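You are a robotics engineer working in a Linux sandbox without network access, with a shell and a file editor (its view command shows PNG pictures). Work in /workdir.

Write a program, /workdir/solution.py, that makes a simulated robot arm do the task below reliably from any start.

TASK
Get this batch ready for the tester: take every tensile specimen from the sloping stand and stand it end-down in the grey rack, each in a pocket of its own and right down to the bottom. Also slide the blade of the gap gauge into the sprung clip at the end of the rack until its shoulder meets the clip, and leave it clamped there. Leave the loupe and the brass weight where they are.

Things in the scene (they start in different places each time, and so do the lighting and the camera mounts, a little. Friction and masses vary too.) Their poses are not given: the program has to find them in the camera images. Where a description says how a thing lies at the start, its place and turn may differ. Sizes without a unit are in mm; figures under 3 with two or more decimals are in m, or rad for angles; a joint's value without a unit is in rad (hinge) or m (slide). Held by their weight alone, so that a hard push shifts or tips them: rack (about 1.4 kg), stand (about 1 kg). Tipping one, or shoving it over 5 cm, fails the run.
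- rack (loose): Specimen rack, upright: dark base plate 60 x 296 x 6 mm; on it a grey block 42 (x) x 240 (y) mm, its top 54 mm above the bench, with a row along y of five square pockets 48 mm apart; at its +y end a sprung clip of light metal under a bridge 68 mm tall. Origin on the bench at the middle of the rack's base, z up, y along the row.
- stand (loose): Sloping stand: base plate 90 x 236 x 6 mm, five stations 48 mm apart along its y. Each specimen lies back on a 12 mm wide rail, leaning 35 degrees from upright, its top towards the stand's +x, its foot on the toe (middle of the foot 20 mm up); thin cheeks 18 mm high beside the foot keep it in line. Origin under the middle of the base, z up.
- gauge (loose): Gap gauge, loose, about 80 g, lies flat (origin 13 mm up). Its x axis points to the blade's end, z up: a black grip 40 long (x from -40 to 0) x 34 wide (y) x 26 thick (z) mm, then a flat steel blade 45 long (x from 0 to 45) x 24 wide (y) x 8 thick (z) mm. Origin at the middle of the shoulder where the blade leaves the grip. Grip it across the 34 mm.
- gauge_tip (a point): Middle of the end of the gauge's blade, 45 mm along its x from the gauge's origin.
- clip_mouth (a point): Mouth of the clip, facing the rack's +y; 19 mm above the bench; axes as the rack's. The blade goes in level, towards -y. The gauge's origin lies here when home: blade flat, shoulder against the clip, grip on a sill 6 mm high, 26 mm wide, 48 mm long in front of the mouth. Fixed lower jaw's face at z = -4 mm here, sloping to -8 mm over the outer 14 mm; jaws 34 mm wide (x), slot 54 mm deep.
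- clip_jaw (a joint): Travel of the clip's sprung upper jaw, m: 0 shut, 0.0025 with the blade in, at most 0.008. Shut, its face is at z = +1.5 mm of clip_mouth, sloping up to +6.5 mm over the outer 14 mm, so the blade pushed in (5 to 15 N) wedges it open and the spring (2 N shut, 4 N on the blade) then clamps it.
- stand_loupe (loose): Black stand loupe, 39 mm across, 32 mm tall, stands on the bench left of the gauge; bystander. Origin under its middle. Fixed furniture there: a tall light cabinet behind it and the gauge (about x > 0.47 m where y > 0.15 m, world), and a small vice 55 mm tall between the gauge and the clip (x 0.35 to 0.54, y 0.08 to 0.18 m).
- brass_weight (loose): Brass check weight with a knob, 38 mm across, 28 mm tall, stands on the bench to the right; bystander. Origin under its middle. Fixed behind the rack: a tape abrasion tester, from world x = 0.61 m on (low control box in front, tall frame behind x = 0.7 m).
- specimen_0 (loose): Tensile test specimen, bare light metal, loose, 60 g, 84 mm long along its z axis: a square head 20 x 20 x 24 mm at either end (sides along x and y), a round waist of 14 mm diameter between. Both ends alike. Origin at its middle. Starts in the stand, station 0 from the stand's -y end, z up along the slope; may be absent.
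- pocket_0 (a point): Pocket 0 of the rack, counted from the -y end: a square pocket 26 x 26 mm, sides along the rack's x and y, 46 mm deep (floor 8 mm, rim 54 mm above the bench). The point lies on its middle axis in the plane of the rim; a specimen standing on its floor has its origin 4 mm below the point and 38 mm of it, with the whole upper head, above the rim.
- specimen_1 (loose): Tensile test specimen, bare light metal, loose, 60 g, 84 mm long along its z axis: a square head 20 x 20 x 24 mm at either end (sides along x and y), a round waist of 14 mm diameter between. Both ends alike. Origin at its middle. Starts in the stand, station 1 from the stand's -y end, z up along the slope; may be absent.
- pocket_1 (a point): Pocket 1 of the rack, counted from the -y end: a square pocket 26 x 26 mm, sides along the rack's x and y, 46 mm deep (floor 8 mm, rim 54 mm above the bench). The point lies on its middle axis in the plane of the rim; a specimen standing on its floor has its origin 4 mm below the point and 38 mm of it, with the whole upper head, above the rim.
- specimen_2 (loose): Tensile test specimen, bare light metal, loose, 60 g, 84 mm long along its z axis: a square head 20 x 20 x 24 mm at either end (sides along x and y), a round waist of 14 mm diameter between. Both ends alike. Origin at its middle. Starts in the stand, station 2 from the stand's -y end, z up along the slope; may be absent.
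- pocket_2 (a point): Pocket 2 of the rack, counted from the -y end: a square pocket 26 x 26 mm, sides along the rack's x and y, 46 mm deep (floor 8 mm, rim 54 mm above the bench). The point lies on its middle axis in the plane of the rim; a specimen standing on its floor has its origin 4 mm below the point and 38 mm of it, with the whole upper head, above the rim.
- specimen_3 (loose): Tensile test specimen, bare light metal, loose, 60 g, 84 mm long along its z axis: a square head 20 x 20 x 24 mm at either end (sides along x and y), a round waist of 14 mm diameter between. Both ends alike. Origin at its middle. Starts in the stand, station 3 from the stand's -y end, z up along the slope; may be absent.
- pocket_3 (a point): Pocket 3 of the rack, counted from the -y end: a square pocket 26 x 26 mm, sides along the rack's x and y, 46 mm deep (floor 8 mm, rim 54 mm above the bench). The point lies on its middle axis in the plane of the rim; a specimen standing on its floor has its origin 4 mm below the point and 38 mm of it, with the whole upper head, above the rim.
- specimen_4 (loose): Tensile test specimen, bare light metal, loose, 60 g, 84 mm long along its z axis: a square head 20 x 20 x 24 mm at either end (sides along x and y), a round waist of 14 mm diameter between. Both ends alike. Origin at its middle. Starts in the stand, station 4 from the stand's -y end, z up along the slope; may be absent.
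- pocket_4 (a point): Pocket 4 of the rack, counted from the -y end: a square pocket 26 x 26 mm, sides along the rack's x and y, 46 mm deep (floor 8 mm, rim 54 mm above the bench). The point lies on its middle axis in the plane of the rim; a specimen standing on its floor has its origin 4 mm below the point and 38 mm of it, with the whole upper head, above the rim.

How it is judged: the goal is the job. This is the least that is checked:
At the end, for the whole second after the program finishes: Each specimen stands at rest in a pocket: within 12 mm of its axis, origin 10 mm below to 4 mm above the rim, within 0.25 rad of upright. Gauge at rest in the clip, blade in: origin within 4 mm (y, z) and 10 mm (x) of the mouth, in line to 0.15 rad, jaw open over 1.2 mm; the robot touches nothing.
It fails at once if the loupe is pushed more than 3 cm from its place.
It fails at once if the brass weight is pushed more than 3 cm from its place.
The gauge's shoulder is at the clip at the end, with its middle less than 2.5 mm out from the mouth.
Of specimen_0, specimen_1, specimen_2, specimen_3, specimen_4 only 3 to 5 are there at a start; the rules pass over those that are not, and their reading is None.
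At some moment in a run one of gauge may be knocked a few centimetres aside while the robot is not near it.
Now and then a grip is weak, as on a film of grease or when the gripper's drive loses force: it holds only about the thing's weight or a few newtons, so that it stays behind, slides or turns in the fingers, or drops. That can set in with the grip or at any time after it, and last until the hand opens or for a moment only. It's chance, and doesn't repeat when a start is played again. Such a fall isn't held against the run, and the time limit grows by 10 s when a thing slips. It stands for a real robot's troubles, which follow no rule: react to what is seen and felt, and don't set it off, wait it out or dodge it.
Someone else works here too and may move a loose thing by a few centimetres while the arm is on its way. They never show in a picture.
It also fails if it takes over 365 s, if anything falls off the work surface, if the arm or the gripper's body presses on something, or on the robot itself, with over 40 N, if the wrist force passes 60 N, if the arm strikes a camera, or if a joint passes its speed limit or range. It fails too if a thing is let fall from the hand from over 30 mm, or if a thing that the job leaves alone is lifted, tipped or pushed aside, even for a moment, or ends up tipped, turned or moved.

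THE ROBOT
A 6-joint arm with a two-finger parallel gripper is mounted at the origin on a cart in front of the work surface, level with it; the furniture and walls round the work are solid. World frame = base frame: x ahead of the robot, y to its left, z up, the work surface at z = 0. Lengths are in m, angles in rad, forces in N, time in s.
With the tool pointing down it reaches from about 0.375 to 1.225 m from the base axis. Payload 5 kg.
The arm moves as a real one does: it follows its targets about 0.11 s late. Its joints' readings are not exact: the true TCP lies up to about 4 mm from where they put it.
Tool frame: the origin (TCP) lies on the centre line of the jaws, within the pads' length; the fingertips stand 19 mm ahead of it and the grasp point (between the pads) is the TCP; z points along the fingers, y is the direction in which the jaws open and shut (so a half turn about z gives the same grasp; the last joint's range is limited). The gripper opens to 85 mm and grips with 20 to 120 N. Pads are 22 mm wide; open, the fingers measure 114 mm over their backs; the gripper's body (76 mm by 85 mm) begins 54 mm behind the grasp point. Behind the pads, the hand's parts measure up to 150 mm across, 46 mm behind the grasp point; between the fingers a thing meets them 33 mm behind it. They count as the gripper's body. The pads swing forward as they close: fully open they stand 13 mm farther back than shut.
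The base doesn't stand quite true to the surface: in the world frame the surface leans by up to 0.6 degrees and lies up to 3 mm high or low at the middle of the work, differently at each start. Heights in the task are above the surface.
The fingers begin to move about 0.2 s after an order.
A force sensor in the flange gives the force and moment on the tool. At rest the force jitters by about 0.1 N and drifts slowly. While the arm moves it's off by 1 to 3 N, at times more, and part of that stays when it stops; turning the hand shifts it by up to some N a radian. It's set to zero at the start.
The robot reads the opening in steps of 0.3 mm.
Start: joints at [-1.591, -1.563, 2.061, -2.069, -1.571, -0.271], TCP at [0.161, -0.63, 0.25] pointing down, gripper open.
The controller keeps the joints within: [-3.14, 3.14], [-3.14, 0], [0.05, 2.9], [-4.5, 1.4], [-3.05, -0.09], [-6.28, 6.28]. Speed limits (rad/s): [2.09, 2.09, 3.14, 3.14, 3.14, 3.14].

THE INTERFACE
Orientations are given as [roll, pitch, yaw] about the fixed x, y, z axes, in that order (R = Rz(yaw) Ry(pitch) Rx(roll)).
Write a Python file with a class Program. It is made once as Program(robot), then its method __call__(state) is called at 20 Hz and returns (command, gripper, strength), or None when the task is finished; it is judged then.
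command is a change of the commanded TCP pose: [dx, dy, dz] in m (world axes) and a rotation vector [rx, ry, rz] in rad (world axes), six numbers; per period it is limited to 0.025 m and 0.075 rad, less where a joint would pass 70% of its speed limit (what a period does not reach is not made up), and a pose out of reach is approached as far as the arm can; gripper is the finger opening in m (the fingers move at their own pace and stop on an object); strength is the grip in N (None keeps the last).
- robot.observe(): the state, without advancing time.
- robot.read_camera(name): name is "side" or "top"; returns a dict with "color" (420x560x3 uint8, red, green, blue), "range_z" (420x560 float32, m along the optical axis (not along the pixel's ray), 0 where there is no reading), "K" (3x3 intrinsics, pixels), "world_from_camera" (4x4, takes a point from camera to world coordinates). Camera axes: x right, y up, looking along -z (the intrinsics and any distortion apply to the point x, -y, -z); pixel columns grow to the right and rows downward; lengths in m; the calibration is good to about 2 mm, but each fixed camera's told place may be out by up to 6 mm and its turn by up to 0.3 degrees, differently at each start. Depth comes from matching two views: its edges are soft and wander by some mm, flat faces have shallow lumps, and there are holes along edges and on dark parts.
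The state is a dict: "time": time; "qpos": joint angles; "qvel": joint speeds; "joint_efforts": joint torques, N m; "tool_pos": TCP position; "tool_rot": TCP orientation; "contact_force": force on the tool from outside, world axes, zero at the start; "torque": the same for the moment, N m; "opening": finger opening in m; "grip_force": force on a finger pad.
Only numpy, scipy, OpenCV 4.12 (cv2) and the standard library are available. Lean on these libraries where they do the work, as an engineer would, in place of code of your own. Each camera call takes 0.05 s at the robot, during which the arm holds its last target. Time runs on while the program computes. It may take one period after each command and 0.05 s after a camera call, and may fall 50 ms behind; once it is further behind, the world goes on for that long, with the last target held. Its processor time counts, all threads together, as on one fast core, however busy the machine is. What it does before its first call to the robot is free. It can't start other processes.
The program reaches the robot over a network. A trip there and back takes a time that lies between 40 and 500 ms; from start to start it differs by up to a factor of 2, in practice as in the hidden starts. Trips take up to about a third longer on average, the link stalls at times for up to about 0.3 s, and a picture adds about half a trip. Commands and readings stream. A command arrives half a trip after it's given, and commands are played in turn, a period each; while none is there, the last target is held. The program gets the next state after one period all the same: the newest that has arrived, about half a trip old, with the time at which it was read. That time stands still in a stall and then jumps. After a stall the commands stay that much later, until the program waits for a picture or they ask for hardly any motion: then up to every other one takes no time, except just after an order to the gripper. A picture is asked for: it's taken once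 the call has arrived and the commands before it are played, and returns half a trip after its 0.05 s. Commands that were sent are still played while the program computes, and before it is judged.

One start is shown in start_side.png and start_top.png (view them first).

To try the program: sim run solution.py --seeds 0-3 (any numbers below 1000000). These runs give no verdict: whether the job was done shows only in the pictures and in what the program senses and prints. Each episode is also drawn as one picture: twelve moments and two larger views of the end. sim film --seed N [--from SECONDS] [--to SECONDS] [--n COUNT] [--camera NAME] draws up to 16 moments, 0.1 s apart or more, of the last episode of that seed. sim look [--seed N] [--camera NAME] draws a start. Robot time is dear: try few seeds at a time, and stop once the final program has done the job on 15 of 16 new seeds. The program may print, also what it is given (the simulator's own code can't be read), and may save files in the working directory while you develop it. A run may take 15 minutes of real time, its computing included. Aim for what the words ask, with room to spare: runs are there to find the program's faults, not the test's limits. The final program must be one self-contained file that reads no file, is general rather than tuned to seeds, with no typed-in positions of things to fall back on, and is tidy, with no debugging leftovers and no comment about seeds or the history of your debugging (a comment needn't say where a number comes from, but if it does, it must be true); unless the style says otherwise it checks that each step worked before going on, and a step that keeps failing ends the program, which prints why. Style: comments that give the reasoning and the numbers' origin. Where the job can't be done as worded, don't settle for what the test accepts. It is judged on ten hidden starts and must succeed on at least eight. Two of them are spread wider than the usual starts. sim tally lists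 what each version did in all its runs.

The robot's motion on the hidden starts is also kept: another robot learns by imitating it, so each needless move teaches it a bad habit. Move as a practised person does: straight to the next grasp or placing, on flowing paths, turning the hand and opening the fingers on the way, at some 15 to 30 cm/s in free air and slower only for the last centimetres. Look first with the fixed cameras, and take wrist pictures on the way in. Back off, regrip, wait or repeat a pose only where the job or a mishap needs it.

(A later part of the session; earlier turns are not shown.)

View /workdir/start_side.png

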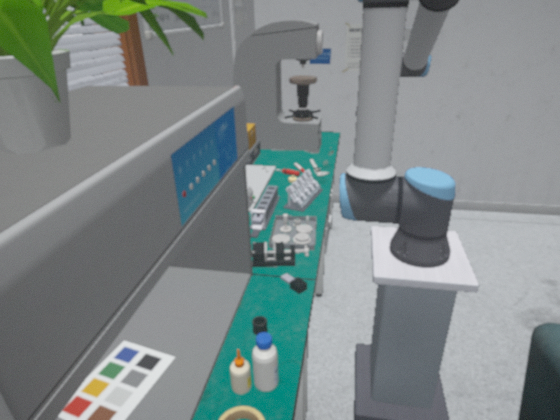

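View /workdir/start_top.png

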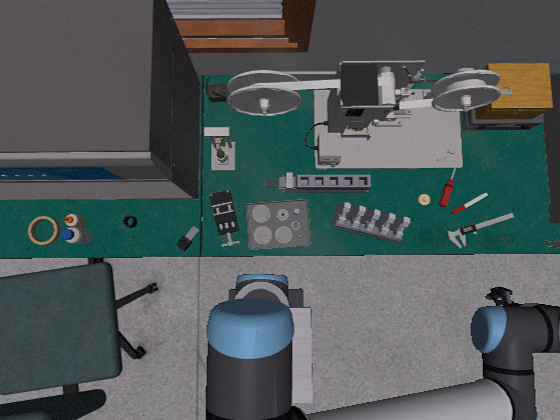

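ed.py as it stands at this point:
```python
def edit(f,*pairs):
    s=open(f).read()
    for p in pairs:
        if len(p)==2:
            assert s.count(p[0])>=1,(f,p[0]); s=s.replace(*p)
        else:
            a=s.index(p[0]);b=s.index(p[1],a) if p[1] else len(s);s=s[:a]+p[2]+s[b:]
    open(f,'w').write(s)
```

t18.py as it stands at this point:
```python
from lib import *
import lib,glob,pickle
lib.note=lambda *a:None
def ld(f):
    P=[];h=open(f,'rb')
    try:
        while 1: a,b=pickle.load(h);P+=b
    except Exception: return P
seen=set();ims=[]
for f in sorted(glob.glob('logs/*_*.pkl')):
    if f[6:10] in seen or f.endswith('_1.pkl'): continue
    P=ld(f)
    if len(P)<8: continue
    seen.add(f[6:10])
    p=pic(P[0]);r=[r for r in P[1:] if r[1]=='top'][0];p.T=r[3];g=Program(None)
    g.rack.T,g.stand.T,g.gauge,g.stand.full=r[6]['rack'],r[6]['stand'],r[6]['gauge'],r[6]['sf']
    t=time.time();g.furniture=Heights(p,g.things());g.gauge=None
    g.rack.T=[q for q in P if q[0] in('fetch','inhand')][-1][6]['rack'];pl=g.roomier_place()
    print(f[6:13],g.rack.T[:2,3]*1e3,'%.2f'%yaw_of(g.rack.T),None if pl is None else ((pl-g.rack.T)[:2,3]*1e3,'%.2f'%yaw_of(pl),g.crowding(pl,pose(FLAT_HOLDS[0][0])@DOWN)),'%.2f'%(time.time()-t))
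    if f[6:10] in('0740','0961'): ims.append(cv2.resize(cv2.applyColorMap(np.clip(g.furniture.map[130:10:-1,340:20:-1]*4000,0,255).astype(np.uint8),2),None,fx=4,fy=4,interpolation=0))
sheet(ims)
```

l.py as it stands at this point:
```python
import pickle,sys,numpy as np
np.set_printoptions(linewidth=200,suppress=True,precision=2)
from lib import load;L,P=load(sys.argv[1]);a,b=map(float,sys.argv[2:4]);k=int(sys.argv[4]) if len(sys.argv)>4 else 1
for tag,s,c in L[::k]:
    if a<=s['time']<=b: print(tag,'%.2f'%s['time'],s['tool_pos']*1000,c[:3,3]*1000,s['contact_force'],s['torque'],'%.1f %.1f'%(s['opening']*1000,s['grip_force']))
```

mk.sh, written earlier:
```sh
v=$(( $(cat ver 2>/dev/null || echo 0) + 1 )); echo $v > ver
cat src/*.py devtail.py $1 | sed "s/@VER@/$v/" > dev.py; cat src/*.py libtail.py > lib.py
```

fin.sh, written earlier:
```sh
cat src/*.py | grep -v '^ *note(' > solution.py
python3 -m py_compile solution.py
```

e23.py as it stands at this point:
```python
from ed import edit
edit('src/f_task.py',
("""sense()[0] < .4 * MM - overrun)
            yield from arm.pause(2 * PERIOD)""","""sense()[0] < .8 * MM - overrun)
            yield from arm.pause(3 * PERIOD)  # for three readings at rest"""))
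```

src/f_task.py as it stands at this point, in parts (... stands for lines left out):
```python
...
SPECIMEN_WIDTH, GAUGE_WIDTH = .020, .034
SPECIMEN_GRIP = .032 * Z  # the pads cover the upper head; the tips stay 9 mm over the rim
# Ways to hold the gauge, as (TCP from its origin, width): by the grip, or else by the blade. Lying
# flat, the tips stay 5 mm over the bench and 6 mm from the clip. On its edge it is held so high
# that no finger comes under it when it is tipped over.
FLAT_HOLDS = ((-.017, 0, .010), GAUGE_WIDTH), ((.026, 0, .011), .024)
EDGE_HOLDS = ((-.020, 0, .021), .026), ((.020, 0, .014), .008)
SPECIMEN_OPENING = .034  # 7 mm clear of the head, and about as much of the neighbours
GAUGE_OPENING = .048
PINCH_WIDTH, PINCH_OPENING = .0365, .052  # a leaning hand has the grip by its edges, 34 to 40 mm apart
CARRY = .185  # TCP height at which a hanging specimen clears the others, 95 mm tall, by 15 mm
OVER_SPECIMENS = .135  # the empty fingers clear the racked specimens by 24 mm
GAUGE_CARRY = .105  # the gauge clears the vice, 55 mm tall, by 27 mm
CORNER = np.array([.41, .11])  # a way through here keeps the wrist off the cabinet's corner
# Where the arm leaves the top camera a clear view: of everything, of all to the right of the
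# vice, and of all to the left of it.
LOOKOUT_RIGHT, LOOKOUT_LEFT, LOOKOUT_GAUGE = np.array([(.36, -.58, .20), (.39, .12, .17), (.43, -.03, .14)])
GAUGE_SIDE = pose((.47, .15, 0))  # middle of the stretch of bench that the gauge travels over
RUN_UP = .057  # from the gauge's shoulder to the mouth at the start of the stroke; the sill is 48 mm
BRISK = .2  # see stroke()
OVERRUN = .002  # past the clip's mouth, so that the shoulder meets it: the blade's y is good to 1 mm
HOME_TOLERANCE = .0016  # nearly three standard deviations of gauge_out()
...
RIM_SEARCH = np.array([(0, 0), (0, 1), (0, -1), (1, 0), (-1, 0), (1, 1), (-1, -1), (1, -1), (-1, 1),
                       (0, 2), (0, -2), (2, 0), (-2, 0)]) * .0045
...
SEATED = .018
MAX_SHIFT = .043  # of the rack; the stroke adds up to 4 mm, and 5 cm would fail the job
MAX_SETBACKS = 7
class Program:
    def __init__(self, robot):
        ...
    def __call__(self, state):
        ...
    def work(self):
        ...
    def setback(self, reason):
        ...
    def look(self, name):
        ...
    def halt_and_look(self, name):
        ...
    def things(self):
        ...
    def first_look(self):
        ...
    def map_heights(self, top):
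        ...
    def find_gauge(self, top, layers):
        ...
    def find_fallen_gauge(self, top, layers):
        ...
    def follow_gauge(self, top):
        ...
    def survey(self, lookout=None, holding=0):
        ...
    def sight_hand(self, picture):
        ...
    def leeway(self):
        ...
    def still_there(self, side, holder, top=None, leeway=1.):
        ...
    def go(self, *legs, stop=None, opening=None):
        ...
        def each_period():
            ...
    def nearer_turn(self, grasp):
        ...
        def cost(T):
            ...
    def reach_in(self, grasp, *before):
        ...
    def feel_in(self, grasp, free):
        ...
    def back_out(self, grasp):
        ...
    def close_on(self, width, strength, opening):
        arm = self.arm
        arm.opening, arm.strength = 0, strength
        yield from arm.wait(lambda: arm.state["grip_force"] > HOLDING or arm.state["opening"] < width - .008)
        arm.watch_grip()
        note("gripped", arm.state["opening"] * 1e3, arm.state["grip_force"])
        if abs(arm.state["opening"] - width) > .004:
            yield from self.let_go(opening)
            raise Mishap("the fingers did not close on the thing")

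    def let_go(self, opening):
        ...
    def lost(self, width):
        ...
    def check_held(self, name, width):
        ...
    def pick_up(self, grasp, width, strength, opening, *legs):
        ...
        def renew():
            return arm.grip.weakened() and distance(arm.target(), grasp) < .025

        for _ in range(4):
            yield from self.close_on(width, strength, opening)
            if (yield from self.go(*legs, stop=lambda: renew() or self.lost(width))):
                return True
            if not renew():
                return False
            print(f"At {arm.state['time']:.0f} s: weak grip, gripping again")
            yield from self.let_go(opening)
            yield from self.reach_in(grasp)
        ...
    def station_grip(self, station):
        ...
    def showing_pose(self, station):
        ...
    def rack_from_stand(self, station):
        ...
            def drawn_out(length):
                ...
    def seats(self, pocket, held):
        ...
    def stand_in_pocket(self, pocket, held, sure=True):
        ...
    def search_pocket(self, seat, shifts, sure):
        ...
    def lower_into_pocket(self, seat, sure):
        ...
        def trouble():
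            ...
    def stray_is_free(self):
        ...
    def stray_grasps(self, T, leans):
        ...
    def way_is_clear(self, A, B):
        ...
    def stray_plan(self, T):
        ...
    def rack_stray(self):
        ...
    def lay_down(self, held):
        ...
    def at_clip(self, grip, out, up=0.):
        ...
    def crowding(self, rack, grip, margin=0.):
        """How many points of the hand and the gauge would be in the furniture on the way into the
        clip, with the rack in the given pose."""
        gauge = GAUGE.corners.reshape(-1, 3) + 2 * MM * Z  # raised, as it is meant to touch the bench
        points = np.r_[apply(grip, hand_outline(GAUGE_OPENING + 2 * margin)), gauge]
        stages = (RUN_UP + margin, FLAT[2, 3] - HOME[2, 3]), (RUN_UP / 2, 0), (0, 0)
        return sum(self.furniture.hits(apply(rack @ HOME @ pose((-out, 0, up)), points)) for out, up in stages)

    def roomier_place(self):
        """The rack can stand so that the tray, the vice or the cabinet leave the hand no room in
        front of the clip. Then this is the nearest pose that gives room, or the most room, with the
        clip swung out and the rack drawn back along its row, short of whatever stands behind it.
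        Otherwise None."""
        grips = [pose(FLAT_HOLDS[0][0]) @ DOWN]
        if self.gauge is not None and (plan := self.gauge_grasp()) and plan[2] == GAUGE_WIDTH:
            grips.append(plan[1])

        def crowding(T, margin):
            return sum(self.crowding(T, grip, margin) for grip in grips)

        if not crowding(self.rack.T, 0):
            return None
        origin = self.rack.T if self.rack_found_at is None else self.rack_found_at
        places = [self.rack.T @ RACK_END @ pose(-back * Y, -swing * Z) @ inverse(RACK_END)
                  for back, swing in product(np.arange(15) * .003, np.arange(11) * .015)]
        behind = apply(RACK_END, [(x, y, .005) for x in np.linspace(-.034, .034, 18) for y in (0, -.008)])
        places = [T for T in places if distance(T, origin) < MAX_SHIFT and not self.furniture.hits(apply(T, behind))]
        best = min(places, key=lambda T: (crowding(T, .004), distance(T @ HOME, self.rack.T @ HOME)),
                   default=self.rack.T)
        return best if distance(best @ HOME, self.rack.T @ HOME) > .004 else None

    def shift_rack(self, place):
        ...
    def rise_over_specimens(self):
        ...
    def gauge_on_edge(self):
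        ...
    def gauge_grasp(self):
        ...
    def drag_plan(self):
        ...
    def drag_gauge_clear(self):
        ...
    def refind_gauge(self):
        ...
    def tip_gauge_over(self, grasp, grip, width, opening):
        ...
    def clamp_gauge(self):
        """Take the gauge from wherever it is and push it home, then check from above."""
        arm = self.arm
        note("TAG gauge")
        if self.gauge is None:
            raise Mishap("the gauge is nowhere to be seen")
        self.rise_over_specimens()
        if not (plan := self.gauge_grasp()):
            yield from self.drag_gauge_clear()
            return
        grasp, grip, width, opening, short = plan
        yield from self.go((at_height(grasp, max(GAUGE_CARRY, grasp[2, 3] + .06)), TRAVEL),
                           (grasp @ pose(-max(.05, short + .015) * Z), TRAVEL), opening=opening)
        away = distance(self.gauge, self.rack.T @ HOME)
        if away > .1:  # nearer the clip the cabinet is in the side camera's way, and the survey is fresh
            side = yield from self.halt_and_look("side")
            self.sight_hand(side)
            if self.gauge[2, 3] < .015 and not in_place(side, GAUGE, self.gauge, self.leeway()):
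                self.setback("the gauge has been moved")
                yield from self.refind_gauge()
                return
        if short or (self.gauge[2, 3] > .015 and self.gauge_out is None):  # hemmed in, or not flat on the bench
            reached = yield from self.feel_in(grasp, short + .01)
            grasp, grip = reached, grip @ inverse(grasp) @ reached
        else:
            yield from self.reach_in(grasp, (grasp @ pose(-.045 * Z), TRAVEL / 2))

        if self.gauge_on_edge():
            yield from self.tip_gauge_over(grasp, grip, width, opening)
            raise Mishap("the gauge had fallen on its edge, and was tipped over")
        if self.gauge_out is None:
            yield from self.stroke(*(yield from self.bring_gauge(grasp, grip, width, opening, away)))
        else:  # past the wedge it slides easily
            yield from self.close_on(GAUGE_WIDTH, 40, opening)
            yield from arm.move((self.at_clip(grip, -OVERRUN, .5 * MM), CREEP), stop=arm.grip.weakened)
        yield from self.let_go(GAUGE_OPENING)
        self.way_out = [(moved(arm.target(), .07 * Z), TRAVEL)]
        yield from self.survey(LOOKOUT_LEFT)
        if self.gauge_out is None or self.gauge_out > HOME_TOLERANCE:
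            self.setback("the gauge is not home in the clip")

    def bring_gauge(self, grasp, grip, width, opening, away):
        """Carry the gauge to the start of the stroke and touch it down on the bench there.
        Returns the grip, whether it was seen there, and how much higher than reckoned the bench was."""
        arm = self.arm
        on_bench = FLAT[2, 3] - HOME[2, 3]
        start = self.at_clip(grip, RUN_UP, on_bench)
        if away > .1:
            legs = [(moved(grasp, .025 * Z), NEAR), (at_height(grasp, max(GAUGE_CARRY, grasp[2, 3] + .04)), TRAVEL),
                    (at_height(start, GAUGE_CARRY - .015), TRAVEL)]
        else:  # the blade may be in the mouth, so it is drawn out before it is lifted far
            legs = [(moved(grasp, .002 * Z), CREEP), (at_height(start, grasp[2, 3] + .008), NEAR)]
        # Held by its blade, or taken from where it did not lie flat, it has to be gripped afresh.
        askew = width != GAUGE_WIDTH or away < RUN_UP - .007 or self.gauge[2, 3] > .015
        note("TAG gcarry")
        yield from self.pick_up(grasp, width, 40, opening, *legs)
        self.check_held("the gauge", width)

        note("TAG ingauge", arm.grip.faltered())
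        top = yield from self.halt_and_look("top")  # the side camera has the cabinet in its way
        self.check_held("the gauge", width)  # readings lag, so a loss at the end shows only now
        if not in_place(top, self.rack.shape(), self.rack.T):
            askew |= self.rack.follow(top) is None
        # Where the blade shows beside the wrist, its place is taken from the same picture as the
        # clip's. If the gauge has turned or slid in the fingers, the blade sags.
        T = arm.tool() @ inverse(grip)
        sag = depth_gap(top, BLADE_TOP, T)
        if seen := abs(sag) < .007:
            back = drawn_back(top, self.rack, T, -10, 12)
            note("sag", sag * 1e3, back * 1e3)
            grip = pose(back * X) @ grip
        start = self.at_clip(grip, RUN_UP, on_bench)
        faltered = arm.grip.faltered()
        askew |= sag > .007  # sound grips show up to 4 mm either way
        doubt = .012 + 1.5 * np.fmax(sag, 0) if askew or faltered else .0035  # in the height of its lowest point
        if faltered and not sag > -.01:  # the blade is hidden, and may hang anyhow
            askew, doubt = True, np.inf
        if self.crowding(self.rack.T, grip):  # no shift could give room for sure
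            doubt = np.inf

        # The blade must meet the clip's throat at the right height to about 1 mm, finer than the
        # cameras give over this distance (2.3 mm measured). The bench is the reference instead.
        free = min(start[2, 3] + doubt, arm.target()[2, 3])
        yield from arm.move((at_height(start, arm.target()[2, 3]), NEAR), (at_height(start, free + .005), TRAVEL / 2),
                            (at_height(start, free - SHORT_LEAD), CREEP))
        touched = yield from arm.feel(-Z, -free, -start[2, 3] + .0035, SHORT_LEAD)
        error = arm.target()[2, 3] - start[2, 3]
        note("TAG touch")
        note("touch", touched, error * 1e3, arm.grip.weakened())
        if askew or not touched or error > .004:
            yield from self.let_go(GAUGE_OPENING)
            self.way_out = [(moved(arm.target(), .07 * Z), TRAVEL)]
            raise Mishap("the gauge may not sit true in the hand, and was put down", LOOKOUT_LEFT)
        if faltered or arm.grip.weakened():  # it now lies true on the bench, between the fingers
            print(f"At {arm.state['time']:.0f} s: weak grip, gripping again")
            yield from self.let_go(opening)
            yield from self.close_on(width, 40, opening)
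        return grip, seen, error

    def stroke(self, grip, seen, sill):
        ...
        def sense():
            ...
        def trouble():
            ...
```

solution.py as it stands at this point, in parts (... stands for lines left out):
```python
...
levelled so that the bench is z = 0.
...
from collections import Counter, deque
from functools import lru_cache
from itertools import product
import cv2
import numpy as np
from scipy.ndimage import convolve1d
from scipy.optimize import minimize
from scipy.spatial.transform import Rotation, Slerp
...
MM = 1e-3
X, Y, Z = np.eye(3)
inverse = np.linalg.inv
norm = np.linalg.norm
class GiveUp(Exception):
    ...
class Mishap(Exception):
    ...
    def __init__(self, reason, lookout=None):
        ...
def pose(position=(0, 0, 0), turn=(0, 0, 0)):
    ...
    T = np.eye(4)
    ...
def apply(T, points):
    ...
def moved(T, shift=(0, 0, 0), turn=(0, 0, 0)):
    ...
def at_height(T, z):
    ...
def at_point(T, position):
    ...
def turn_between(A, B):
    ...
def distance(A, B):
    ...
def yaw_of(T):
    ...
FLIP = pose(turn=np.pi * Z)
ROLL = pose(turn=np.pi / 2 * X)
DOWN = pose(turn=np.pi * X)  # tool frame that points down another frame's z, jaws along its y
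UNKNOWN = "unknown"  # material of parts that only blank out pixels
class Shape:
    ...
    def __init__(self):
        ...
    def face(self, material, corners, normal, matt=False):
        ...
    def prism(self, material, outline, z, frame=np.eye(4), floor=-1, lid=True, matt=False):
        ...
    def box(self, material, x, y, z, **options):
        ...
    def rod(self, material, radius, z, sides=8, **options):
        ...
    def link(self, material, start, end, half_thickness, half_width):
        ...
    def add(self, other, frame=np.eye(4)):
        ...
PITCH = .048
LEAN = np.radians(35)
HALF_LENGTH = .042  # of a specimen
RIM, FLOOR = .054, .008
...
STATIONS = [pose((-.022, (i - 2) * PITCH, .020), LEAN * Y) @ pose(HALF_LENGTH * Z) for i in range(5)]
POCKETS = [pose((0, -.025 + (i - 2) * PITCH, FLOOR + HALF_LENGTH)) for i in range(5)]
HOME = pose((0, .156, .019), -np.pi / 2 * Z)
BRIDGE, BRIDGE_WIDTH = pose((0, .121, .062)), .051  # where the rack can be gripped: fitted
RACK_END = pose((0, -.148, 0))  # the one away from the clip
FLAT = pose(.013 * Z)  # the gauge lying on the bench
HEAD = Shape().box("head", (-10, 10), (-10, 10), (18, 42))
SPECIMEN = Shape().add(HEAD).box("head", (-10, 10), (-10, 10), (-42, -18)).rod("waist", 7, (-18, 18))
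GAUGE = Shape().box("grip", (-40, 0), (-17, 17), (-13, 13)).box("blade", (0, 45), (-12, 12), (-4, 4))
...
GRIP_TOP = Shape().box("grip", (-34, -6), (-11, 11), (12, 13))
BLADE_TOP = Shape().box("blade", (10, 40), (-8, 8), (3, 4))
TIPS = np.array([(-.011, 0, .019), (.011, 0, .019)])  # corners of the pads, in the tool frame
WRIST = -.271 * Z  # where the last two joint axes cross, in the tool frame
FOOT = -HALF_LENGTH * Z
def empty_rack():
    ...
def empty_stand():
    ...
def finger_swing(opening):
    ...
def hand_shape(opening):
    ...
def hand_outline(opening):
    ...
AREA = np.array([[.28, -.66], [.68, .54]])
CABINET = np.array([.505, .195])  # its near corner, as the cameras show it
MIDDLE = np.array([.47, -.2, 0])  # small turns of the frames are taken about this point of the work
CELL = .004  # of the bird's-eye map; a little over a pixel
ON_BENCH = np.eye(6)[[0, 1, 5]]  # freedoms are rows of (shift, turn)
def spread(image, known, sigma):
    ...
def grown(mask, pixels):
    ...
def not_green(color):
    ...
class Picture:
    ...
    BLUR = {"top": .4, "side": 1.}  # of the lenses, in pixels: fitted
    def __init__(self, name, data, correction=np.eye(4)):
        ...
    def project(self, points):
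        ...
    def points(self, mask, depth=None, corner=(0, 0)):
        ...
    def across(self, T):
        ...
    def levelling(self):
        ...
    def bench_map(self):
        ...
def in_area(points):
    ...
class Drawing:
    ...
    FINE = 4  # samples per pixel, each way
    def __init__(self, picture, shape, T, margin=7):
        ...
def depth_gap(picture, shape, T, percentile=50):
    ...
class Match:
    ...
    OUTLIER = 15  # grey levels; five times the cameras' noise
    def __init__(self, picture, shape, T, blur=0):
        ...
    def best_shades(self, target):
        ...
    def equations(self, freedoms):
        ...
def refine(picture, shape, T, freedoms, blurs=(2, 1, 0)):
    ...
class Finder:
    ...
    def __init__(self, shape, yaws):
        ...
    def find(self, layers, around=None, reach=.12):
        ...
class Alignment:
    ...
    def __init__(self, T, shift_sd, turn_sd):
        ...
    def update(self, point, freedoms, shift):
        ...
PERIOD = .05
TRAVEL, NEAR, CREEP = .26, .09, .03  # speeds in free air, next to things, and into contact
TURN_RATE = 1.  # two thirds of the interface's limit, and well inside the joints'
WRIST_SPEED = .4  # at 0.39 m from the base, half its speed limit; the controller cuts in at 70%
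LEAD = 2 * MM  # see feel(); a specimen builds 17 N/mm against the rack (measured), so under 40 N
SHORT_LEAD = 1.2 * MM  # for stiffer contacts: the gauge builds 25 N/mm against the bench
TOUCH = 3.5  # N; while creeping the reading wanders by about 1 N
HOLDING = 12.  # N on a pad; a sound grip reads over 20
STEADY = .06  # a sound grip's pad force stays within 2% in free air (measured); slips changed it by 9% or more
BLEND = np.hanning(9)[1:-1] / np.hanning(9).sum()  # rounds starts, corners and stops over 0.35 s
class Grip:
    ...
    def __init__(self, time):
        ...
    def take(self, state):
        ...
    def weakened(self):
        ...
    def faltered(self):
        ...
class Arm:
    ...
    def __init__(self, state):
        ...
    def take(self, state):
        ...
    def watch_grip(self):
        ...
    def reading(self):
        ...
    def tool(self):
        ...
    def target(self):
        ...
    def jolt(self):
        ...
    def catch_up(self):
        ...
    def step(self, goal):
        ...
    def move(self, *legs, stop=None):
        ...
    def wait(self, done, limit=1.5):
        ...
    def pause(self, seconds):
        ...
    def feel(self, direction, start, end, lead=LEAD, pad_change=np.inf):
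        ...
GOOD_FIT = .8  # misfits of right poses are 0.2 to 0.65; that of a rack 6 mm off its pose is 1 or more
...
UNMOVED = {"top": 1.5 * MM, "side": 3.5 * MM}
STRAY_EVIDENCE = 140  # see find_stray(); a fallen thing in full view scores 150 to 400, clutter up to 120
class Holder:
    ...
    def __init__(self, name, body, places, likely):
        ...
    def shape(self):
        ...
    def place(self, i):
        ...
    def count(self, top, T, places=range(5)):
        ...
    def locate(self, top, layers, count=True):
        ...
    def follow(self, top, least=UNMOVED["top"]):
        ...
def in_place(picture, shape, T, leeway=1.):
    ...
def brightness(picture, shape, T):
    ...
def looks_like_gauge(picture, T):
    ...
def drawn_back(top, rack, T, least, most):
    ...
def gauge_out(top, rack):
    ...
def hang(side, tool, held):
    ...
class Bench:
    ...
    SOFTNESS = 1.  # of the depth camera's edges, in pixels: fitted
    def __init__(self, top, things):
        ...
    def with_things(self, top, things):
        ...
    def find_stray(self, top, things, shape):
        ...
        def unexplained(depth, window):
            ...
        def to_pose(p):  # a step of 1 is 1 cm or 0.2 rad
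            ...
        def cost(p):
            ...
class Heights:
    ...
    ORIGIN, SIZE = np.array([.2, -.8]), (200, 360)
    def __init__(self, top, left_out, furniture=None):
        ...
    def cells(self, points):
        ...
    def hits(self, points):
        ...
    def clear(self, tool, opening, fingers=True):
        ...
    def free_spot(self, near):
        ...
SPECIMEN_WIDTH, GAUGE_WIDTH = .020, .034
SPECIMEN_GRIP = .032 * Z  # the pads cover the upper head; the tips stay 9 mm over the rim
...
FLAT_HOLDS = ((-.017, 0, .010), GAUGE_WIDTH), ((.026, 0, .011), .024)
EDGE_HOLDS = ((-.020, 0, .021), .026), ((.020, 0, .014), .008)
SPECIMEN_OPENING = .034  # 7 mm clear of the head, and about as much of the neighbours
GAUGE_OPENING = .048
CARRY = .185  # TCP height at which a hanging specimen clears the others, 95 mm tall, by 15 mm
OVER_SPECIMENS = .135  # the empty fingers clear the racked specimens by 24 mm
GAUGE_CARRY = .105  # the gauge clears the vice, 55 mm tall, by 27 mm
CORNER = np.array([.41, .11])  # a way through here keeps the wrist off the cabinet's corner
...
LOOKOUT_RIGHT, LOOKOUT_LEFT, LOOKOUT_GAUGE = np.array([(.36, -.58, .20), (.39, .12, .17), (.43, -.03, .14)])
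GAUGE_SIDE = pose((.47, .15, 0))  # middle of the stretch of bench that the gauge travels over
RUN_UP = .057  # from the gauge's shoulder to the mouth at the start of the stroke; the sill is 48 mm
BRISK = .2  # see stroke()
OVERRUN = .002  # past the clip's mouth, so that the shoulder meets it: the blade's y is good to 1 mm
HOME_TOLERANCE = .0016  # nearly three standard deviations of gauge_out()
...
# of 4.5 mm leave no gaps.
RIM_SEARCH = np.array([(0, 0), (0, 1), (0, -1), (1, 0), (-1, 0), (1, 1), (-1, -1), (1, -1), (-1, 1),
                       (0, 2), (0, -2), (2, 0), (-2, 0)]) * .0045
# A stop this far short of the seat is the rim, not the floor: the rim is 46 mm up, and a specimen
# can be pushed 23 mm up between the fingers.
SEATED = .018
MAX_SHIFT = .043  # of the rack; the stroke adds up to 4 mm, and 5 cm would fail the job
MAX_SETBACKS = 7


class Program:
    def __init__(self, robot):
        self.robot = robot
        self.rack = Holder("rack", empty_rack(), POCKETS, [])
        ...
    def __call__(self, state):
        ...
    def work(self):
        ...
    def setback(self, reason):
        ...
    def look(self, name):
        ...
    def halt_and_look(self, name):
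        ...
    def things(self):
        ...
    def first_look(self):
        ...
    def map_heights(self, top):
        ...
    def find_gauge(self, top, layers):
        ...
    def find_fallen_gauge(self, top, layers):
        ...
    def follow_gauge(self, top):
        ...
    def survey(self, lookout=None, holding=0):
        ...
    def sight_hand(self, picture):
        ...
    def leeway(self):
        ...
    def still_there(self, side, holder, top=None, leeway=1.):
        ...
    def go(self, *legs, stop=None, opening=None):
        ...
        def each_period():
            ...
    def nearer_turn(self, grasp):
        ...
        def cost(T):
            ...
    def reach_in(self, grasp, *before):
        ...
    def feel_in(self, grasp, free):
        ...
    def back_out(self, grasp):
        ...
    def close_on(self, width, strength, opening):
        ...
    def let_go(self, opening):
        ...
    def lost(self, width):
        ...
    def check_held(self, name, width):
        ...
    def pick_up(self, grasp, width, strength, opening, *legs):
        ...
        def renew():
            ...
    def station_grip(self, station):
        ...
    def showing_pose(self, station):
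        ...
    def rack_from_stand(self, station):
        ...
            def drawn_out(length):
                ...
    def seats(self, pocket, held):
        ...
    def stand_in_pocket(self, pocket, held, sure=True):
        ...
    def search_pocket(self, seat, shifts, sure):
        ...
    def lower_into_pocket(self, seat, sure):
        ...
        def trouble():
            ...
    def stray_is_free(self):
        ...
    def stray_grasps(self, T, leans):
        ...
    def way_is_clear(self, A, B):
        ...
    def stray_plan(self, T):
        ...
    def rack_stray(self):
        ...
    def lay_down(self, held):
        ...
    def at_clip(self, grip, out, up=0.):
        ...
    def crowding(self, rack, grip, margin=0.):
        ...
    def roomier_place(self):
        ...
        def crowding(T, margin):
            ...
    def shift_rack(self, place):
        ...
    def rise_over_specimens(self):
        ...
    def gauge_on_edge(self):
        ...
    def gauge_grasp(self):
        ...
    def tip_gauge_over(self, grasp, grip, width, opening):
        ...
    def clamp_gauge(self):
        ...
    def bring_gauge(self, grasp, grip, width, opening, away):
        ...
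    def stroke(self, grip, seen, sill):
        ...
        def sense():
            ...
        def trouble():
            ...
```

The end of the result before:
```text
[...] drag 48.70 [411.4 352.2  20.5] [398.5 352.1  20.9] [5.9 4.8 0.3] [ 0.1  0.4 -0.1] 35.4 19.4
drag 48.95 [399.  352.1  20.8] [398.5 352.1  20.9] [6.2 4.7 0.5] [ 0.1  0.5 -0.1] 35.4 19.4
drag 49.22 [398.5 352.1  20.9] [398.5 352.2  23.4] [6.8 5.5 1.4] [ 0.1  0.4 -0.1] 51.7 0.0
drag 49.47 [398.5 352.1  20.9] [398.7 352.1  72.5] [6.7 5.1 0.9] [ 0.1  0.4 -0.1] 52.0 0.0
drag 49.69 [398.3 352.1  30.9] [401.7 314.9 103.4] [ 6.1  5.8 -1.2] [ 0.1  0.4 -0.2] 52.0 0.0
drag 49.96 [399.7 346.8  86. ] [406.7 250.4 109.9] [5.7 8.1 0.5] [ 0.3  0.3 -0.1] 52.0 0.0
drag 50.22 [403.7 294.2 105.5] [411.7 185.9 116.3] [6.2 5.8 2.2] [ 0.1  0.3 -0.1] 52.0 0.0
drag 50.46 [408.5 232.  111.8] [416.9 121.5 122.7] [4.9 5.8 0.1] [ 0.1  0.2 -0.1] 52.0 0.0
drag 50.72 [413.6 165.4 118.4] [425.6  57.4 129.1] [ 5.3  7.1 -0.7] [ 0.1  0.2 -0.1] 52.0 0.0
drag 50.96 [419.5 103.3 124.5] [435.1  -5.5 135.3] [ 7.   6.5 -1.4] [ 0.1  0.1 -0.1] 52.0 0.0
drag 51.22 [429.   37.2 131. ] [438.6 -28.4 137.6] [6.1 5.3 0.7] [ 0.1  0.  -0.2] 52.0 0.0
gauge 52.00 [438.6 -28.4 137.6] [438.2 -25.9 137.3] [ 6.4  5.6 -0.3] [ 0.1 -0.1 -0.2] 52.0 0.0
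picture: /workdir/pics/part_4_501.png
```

```bash
cd /workdir && export OMP_NUM_THREADS=1 && sh fin.sh; awk 'length>120' solution.py; md5sum solution.py; sim run solution.py --seeds 600-603 2>&1 | cut -c1-220 | grep -v drawn
```

```text
17ccffffd2541f4f874de194d92818f1  solution.py
seed 600: ran (141.72 s, 4.7 s of it while the program computed)
  peaks (forces smoothed over 0.04 s; joint_speed as a share of its limit): {'wrist_N': 14.76, 'joint_speed': 0.44}; upsets: ['gauge knocked at 56.1 s']
  printed:
    At 43 s: shifting the rack by 4 mm to make room in front of the clip
    At 49 s: shifting the rack by 2 mm to make room in front of the clip
    At 49 s: the first shift did not give room enough
    At 58 s: the gauge has been moved
    At 67 s: the fingers could not get round the thing
    At 82 s: the fingers could not get round the thing
    At 97 s: the fingers could not get round the thing
    At 111 s: the fingers could not get round the thing
    At 126 s: the fingers could not get round the thing
    At 140 s: the fingers could not get round the thing
    Stopped: the fingers could not get round the thing, after 7 other setbacks with no progress
seed 601: ran (50.61 s, 1.49 s of it while the program computed)
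  peaks (forces smoothed over 0.04 s; joint_speed as a share of its limit): {'wrist_N': 26.76, 'joint_speed': 0.31}; upsets: ['gauge knocked at 7.9 s']
  printed:
    At 15 s: weak grip, gripping again
    At 18 s: the specimen stayed behind
    Done: 3 specimens in the rack, the gauge in the clip.
seed 602: ran (43.16 s, 1.33 s of it while the program computed)
  peaks (forces smoothed over 0.04 s; joint_speed as a share of its limit): {'wrist_N': 18.56, 'joint_speed': 0.3}
  printed:
    Done: 3 specimens in the rack, the gauge in the clip.
seed 603: ran (58.48 s, 1.43 s of it while the program computed)
  peaks (forces smoothed over 0.04 s; joint_speed as a share of its limit): {'wrist_N': 22.06, 'joint_speed': 0.3}
  printed:
    At 14 s: weak grip, gripping again
    Done: 5 specimens in the rack, the gauge in the clip.
4 run
```

View /workdir/pics/film_104_600.png

```bash
cd /workdir && export OMP_NUM_THREADS=1 && ls -t pics | head -5; sed -i 's/^MAX_SETBACKS = 7/MAX_SETBACKS = 2/' dev.py && sim run dev.py --seeds 600 2>&1 | cut -c1-200
```

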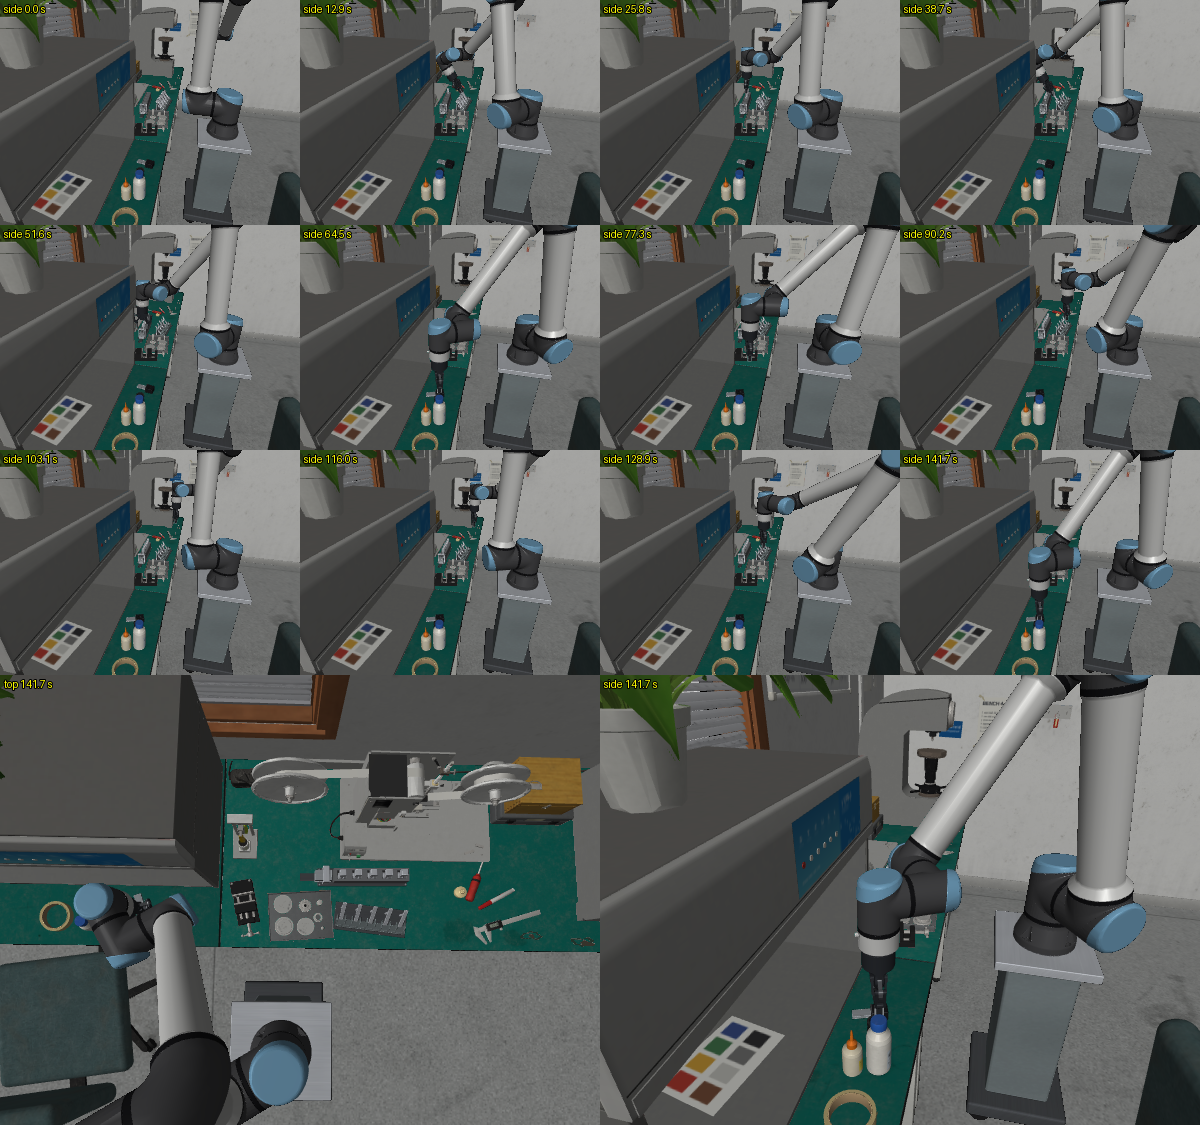

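```text
film_104_603.png
film_104_602.png
film_104_601.png
film_104_600.png
part_4_501.png
seed 600: ran (69.35 s, 1.59 s of it while the program computed)
  peaks (forces smoothed over 0.04 s; joint_speed as a share of its limit): {'wrist_N': 21.26, 'joint_speed': 0.44}; upsets: ['gauge knocked at 66.8 s']
  printed:
    /workdir/logs/r1461_33.pkl
    0.2 locate stand [ 408.02 -282.82] -0.113 0.274 1.000 {0, 1, 2, 3, 4}
    0.2 locate rack [ 541.47 -254.56] 0.063 0.179 1.000 set()
    0.2 gauge [393.94 402.57] -0.170 0.197 1.000 0.257
    At 6 s: weak grip, gripping again
    At 16 s: weak grip, gripping again
    46.4 gauge grasp 0.000 0.034 0 0.014
    At 46 s: shifting the rack by 4 mm to make room in front of the clip
    53.0 locate rack [ 546.06 -254.57] 0.032 0.288 1.000 {0, 1, 2, 3, 4}
    53.0 gauge grasp 0.000 0.034 0 0.014
    53.0 gauge grasp 0.000 0.034 0 0.014
    62.4 touch True 0.365 False
    64.2 shoulder 0.002 1.079 0.711 6
    64.9 shoulder 0.005 2.568 0.711 6
    67.5 locate rack [ 546.43 -257.59] 0.034 0.382 1.000 {0, 1, 2, 3, 4}
    67.5 locate stand [ 408.99 -283.13] -0.112 0.214 1.000 set()
    67.5 gauge out -0.400 1.053
    Done: 5 specimens in the rack, the gauge in the clip.
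seed 600 drawn, picture: /workdir/pics/film_105_600.png
1 run
```

```bash
cd /workdir && export OMP_NUM_THREADS=1 && cat > e26.py <<'E'
from ed import edit
edit('src/f_task.py',
("GAUGE_OPENING = .048\n","GAUGE_RELEASE = .040  # it is centred in the fingers by then, and room at the clip can be short\n"),
("hand_outline(GAUGE_OPENING + 2 * margin)","hand_outline(GAUGE_RELEASE + 2 * margin)"),
("self.let_go(GAUGE_OPENING)","self.let_go(GAUGE_RELEASE)"),
("""            yield from self.let_go(opening)
            yield from self.close_on(width, 40, opening)
        return grip""","""            yield from self.let_go(GAUGE_RELEASE)
            yield from self.close_on(width, 40, GAUGE_RELEASE)
        return grip"""),
("""(crowding(T, .004), distance""","""(crowding(T, .004), crowding(T, .008), distance"""))
E
python3 e26.py; cat > wait.py <<'E'

_cg=Base.clamp_gauge
def cg(s):
    yield from s.arm.wait(lambda: s.arm.state['time']>55.5, 60)
    yield from _cg(s)
Base.clamp_gauge=cg
MAX_SETBACKS=1
E
sh mk.sh wait.py; python3 t18.py | grep -v None;  sim run dev.py --seeds 600 2>&1 | cut -c1-200
```

```text
0740_23 [ 536.  -335.5] 0.04 (array([  9.4, -11.9]), '-0.02', 0) 0.09
0961_20 [ 550.6 -117.2] 0.01 (array([  6.9, -24.1]), '-0.04', 0) 0.09
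1461_33 [ 541.5 -254.6] 0.06 (array([4.4, 0.2]), '0.03', 0) 0.08
3105_25 [547.9 -98.1] 0.01 (array([ 13.5, -39.5]), '-0.08', 0) 0.09
4498_23 [ 525.4 -355.2] 0.04 (array([ 13.9, -15.1]), '-0.05', 0) 0.09
6934_5. [ 549.1 -242.6] 0.04 (array([ 4.6, -2.9]), '0.01', 0) 0.08
seed 600: ran (68.75 s, 1.33 s of it while the program computed)
  peaks (forces smoothed over 0.04 s; joint_speed as a share of its limit): {'wrist_N': 13.25, 'joint_speed': 0.44}; upsets: ['gauge knocked at 56.1 s']
  printed:
    /workdir/logs/r1461_34.pkl
    0.2 locate stand [ 408.02 -282.82] -0.113 0.274 1.000 {0, 1, 2, 3, 4}
    0.2 locate rack [ 541.47 -254.56] 0.063 0.179 1.000 set()
    0.2 gauge [393.94 402.57] -0.170 0.197 1.000 0.257
    42.9 gauge grasp 0.000 0.034 0 0.014
    At 43 s: shifting the rack by 4 mm to make room in front of the clip
    49.6 locate rack [ 545.86 -254.7 ] 0.034 0.272 1.000 {0, 1, 2, 3, 4}
    49.6 gauge grasp 0.000 0.034 0 0.014
    55.5 gauge grasp 0.000 0.034 0 0.014
    At 58 s: the gauge has been moved
    60.9 gauge [433.46 454.19] 0.323 0.245 1.000 2.674
    60.9 gauge grasp 0.024 0.034 0 0.014
    60.9 gauge grasp 0.024 0.034 0 0.014
    At 67 s: the fingers could not get round the thing
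    Stopped: the fingers could not get round the thing, after 1 other setbacks with no progress
seed 600 drawn, picture: /workdir/pics/film_106_600.png
1 run
```

```bash
cd /workdir && export OMP_NUM_THREADS=1 && python3 l.py 1461_34 63 68 4; cat > t31.py <<'E'
from lib import *
import lib
lib.note=lambda *a:None
L,P=load('1461_34')
p=pic(P[0]);r=[r for r in P[1:] if r[1]=='top'][0];p.T=r[3];g=Program(None)
g.rack.T,g.stand.T,g.gauge,g.stand.full=r[6]['rack'],r[6]['stand'],r[6]['gauge'],r[6]['sf']
F=Heights(p,g.things())
q=[q for q in P if q[1]=='top' and q[0]=='gauge'][-1];top=pic(q)
G=pose((.43346,.45419,.013),.323*Z)
H=Heights(top,[(GAUGE,G)],F)
np.set_printoptions(linewidth=250)
print('rows x from .468 down, cols y from .56 down');print((H.map[67:42:-1,340:305:-1]*1e3).astype(int))
u,v=top.project(G[:3,3])[0].astype(int)
cv2.imwrite('top.png',cv2.resize(np.hstack([t.color[v-25:v+25,u-40:u+25,::-1] for t in (p,top)]).astype(np.uint8),None,fx=9,fy=9,interpolation=cv2.INTER_CUBIC))
rack=r[6]['rack'];grip=pose(FLAT_HOLDS[0][0])@DOWN
pts=apply(grip,hand_outline(.04))
for out,up in (RUN_UP, FLAT[2, 3] - HOME[2, 3]), (RUN_UP / 2, 0), (0, 0):
    q=apply(rack@HOME@pose((-out,0,up)),pts);m=q[:,2]-MM<F.map[F.cells(q)]
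    print(out,m.sum(),(q[m]*1e3)[:6],F.map[F.cells(q[m])][:6]*1e3)
print((F.map[82:70:-1,200:186:-1]*1e3).astype(int))
E
python3 t31.py
```

View /workdir/top.png

```text
gauge 63.19 [421.9 397.8 106.2] [422.6 453.9  75. ] [ 6.9 -1.1  0.3] [0.1 0.3 0.1] 47.9 0.0
gauge 63.39 [422.9 442.1  96. ] [422.6 453.9  69.9] [5.6 0.3 2.3] [0.3 0.3 0.1] 47.9 0.0
gauge 63.93 [422.6 453.9  69.9] [422.6 453.9  69. ] [ 5.9 -0.9  0.2] [0.  0.3 0.1] 47.9 0.0
gauge 64.14 [422.6 453.9  69.9] [422.6 453.9  58.1] [ 6.  -0.8  0.4] [0.  0.3 0.1] 47.9 0.0
gauge 64.33 [422.8 454.   67.2] [422.6 453.9  54.1] [ 6.1 -0.   0.6] [0.  0.3 0.1] 47.9 0.0
gauge 64.53 [422.6 453.8  56.6] [422.6 453.9  52.9] [ 6.4 -0.3 -0.4] [0.  0.3 0.1] 47.9 0.0
gauge 64.74 [422.6 453.9  53.3] [422.6 453.9  52.1] [ 6.2 -1.2 -0.3] [0.  0.3 0.1] 47.9 0.0
gauge 64.93 [422.6 453.9  52.9] [422.6 453.9  51.7] [ 6.5 -1.1 -0.4] [0.  0.3 0.1] 47.9 0.0
gauge 65.14 [422.6 453.9  51.9] [422.6 453.9  50.7] [ 6.1 -1.5 -0.4] [0.  0.3 0.1] 47.9 0.0
gauge 65.33 [422.6 453.9  51.5] [422.6 453.9  50.3] [ 6.  -1.   0.3] [0.  0.3 0.1] 47.9 0.0
gauge 65.55 [422.6 453.9  50.7] [422.6 453.9  49.5] [ 6.  -1.1 -0. ] [0.  0.3 0.1] 47.9 0.0
gauge 65.74 [422.6 453.9  50.1] [422.6 453.9  48.9] [ 6.  -0.9  0.1] [0.  0.3 0.1] 47.9 0.0
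gauge 65.94 [422.6 453.9  49.4] [422.6 453.9  48.2] [ 6.  -1.3  0.2] [0.1 0.3 0.1] 47.9 0.0
gauge 66.13 [422.6 453.9  48.7] [422.6 453.9  47.5] [ 6.3 -1.8  0.2] [0.1 0.3 0.1] 47.9 0.0
gauge 66.35 [422.6 453.9  48.1] [422.6 453.9  46.9] [ 6.4 -1.4  0.2] [0.  0.3 0.1] 47.9 0.0
gauge 66.54 [422.6 453.9  47.4] [422.6 453.9  46.2] [ 6.1 -1.1 -0.2] [0.  0.3 0.1] 47.9 0.0
gauge 66.74 [422.6 453.9  46.8] [422.6 453.9  45.6] [ 5.7 -1.3 -0.1] [0.  0.3 0.1] 47.9 0.0
gauge 66.94 [422.6 453.9  46.1] [422.6 453.9  44.9] [ 6.  -0.9  0.1] [0.  0.3 0.1] 47.9 0.0
gauge 67.12 [422.6 453.9  45.5] [422.6 453.9  44.3] [ 5.8 -1.4  0.7] [0.  0.3 0.1] 47.9 0.2
rows x from .468 down, cols y from .56 down
[[ 0  0  0  0  0  0  0  0  0  0  0  0  0  0  0  0  0  0  0  0  0  0  0  0  0  0  0  0  0  0  0  0  0  0  0]
 [ 0  0  0  0  0  0  0  0  0  0  0  0  0  0  0  0  0  0  0  0  0  0  0  0  0  0  0  0  0  0  0  0  0  0  0]
 [ 0  0  0  0  0  0  0  0  0  0  0  0  0  0  0  0  0  0  0  0  0  0  0  0  0  0  0  0  0  0  0  0  0  0  0]
 [ 0  0  0  0  0  0  0  0  0  0  0  0  0  0  0  0  0  0  0  0  0  0  0  0  0  0  0  0  0  0  0  0  0  0  0]
 [ 0  0  0  0  0  0  0  0  0  0  0  0  0  0  0  0  0  0  0  0  0  0  0  0  0  0  0  0  0  0  0  0  0  0  0]
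 [ 0  0  0  0  0  0  0  0  0  0  0  0  0  0  0  0  0  0  0  0  0  0  0  0  0  0  0  0  0  0  0  0  0  0  0]
 [ 0  0  0  0  0  0  0  0  0  0  0  0  0  0  0  0  0  0  0  0  0  0  0  0  0  0  0  0  0  0  0  0  0  0  0]
 [ 0  0  0  0  0  0  0  0  0  0  0  0  0  0  0  0  0  0  0  0  0  0  0  0  0  0  0  0  0  0  0  0  0  0  0]
 [ 0  0  0  0  0  0  0  0  0  0  0  0  9  9 15 21 21 12  0  0  0  0  0  0  0  0  0  0  0  0  0  0  0  0  0]
 [ 0  0  0  0  0  0  0  0  0  0  0  0 12 18 21 22 22 20 16  7  0  0  9  0  0  0  0  0  0  0  0  0  0  0  0]
 [ 0  0  0  0  0  0  0  0  0  0  7 11 18 18 21 21 22 19 18 18 20 18 18 18  0  0  0  0  0  0  0  0  0  0  0]
 [ 0  0  0  0  0  0  0  0  0  0  0 14 18 21 21 16 15 18 19 22 19 20 22 22 19  0  0  0  0  0  0  0  0  0  0]
 [ 0  0  0  0  0  0  0  0  0  0  0 19 22 24 24 12 14 15 15 15 13 13 13 19 21 17  0  0  0  0  0  0  0  0  0]
 [ 0  0  0  0  0  0  0  0  0  7  7 20 22 25 21 12 14 15 14 14  0  0  9 13 13 22 17  0  0  0  0  0  0  0  0]
 [ 0  0  0  0  0  0  0  0  0  0  0 20 23 24 21 12 14 16 14 17  0  0  9 13 13 23 23  0  0  0  0  0  0  0  0]
 [ 0  0  0  0  0  0  0  0  0  0  0 16 23 24 22 12 15 18 17 17 22 22 13 15 21 23 18  0  0  0  0  0  0  0  0]
 [ 0  0  0  0  0  0  0  0  0  0 11 12 17 21 21 20 14 26 26 23 22 10 13 20 26 26  9  0  0  0  0  0  0  0  0]
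 [ 0  0  0  0  0  0  0  0  0  0  0  8 12 12 17 19 13 25 25 23 23 22 22 22 22 20  9  0  0  0  0  0  0  0  0]
 [ 0  0  0  0  0  0  0  0  0  0  0  0  7  9  9 12 12 13 21 22 22 21 21 22 19 10  9  0  0  0  0  0  0  0  0]
 [ 0  0  0  0  0  0  0  0  0  0  0  0  0  0  0  0  0  7 12 12 13 14 14 13  0  0  0  0  0  0  0  0  0  0  0]
 [ 9  0  0  0  0  0  0  0  0  0  0  0  0  0  0  0  0  0  0  0  0  9  0  0  0  0  0  0  0  0  0  0  0  0  0]
 [ 9  0  0  0  0  0  0  0  0  0  0  0  0  0  0  0  0  0  0  0  0  0  0  0  0  0  0  0  0  0  0  0  0  0  0]
 [ 9  0  0  0  0  0  0  0  0  0  0  0  0  0  0  0  0  0  0  0  0  0  0  0  0  0  0  0  0  0  0  0  0  0  0]
 [ 9  0  0  0  0  0  0  0  0  0  0  0  0  0  0  0  0  0  0  0  0  0  0  0  0  0  0  0  0  0  0  0  0  0  0]
 [ 9  0  0  0  0  0  0  0  0  0  0  0  0  0  0  0  0  0  0  0  0  0  0  0  0  0  0  0  0  0  0  0  0  0  0]]
0.057 16 [[501.3 -15.6   7. ]
 [501.3 -15.6   6. ]
 [500.3 -15.7   7. ]
 [498.3 -15.8   6. ]
 [502.6 -20.5   8. ]
 [499.6 -20.7   7. ]] [7.6 7.6 7.6 7.6 7.7 9.7]
0.0285 0 [] []
0 0 [] []
[[ 0  0  0  0  0  0  0  0  0  0  0  0  0  0]
 [ 0  0  0  0  0  0  0  0  0  0  0  0  0  0]
 [ 0  0  0  0  0  0  0  0  0  0  0  0  0  0]
 [ 0  0  0  0  0  0  0  0  0  0  0  0  0  0]
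 [ 0  0  0  0  0  0  0  0  0  0  0  0  0  0]
 [ 0  0  0  0  0  0  0  0  0  0  0  0  0  0]
 [ 0  0  0  0  0  7  7  0  0  0  7  7  7  7]
 [ 0  0  0  0  7  9  9  9  9  9  9  9  9  9]
 [ 8  7  7 11 11 10 10 10 10 10 11 11 10 10]
 [ 9  9 10 10 11 10 10 10 10 10 11 11  9  9]
 [11 10 10 11 14 14 14 14 14 14 14 14 14 14]
 [14 14 14 17 19 20 20 20 20 20 20 20 20 20]]
```

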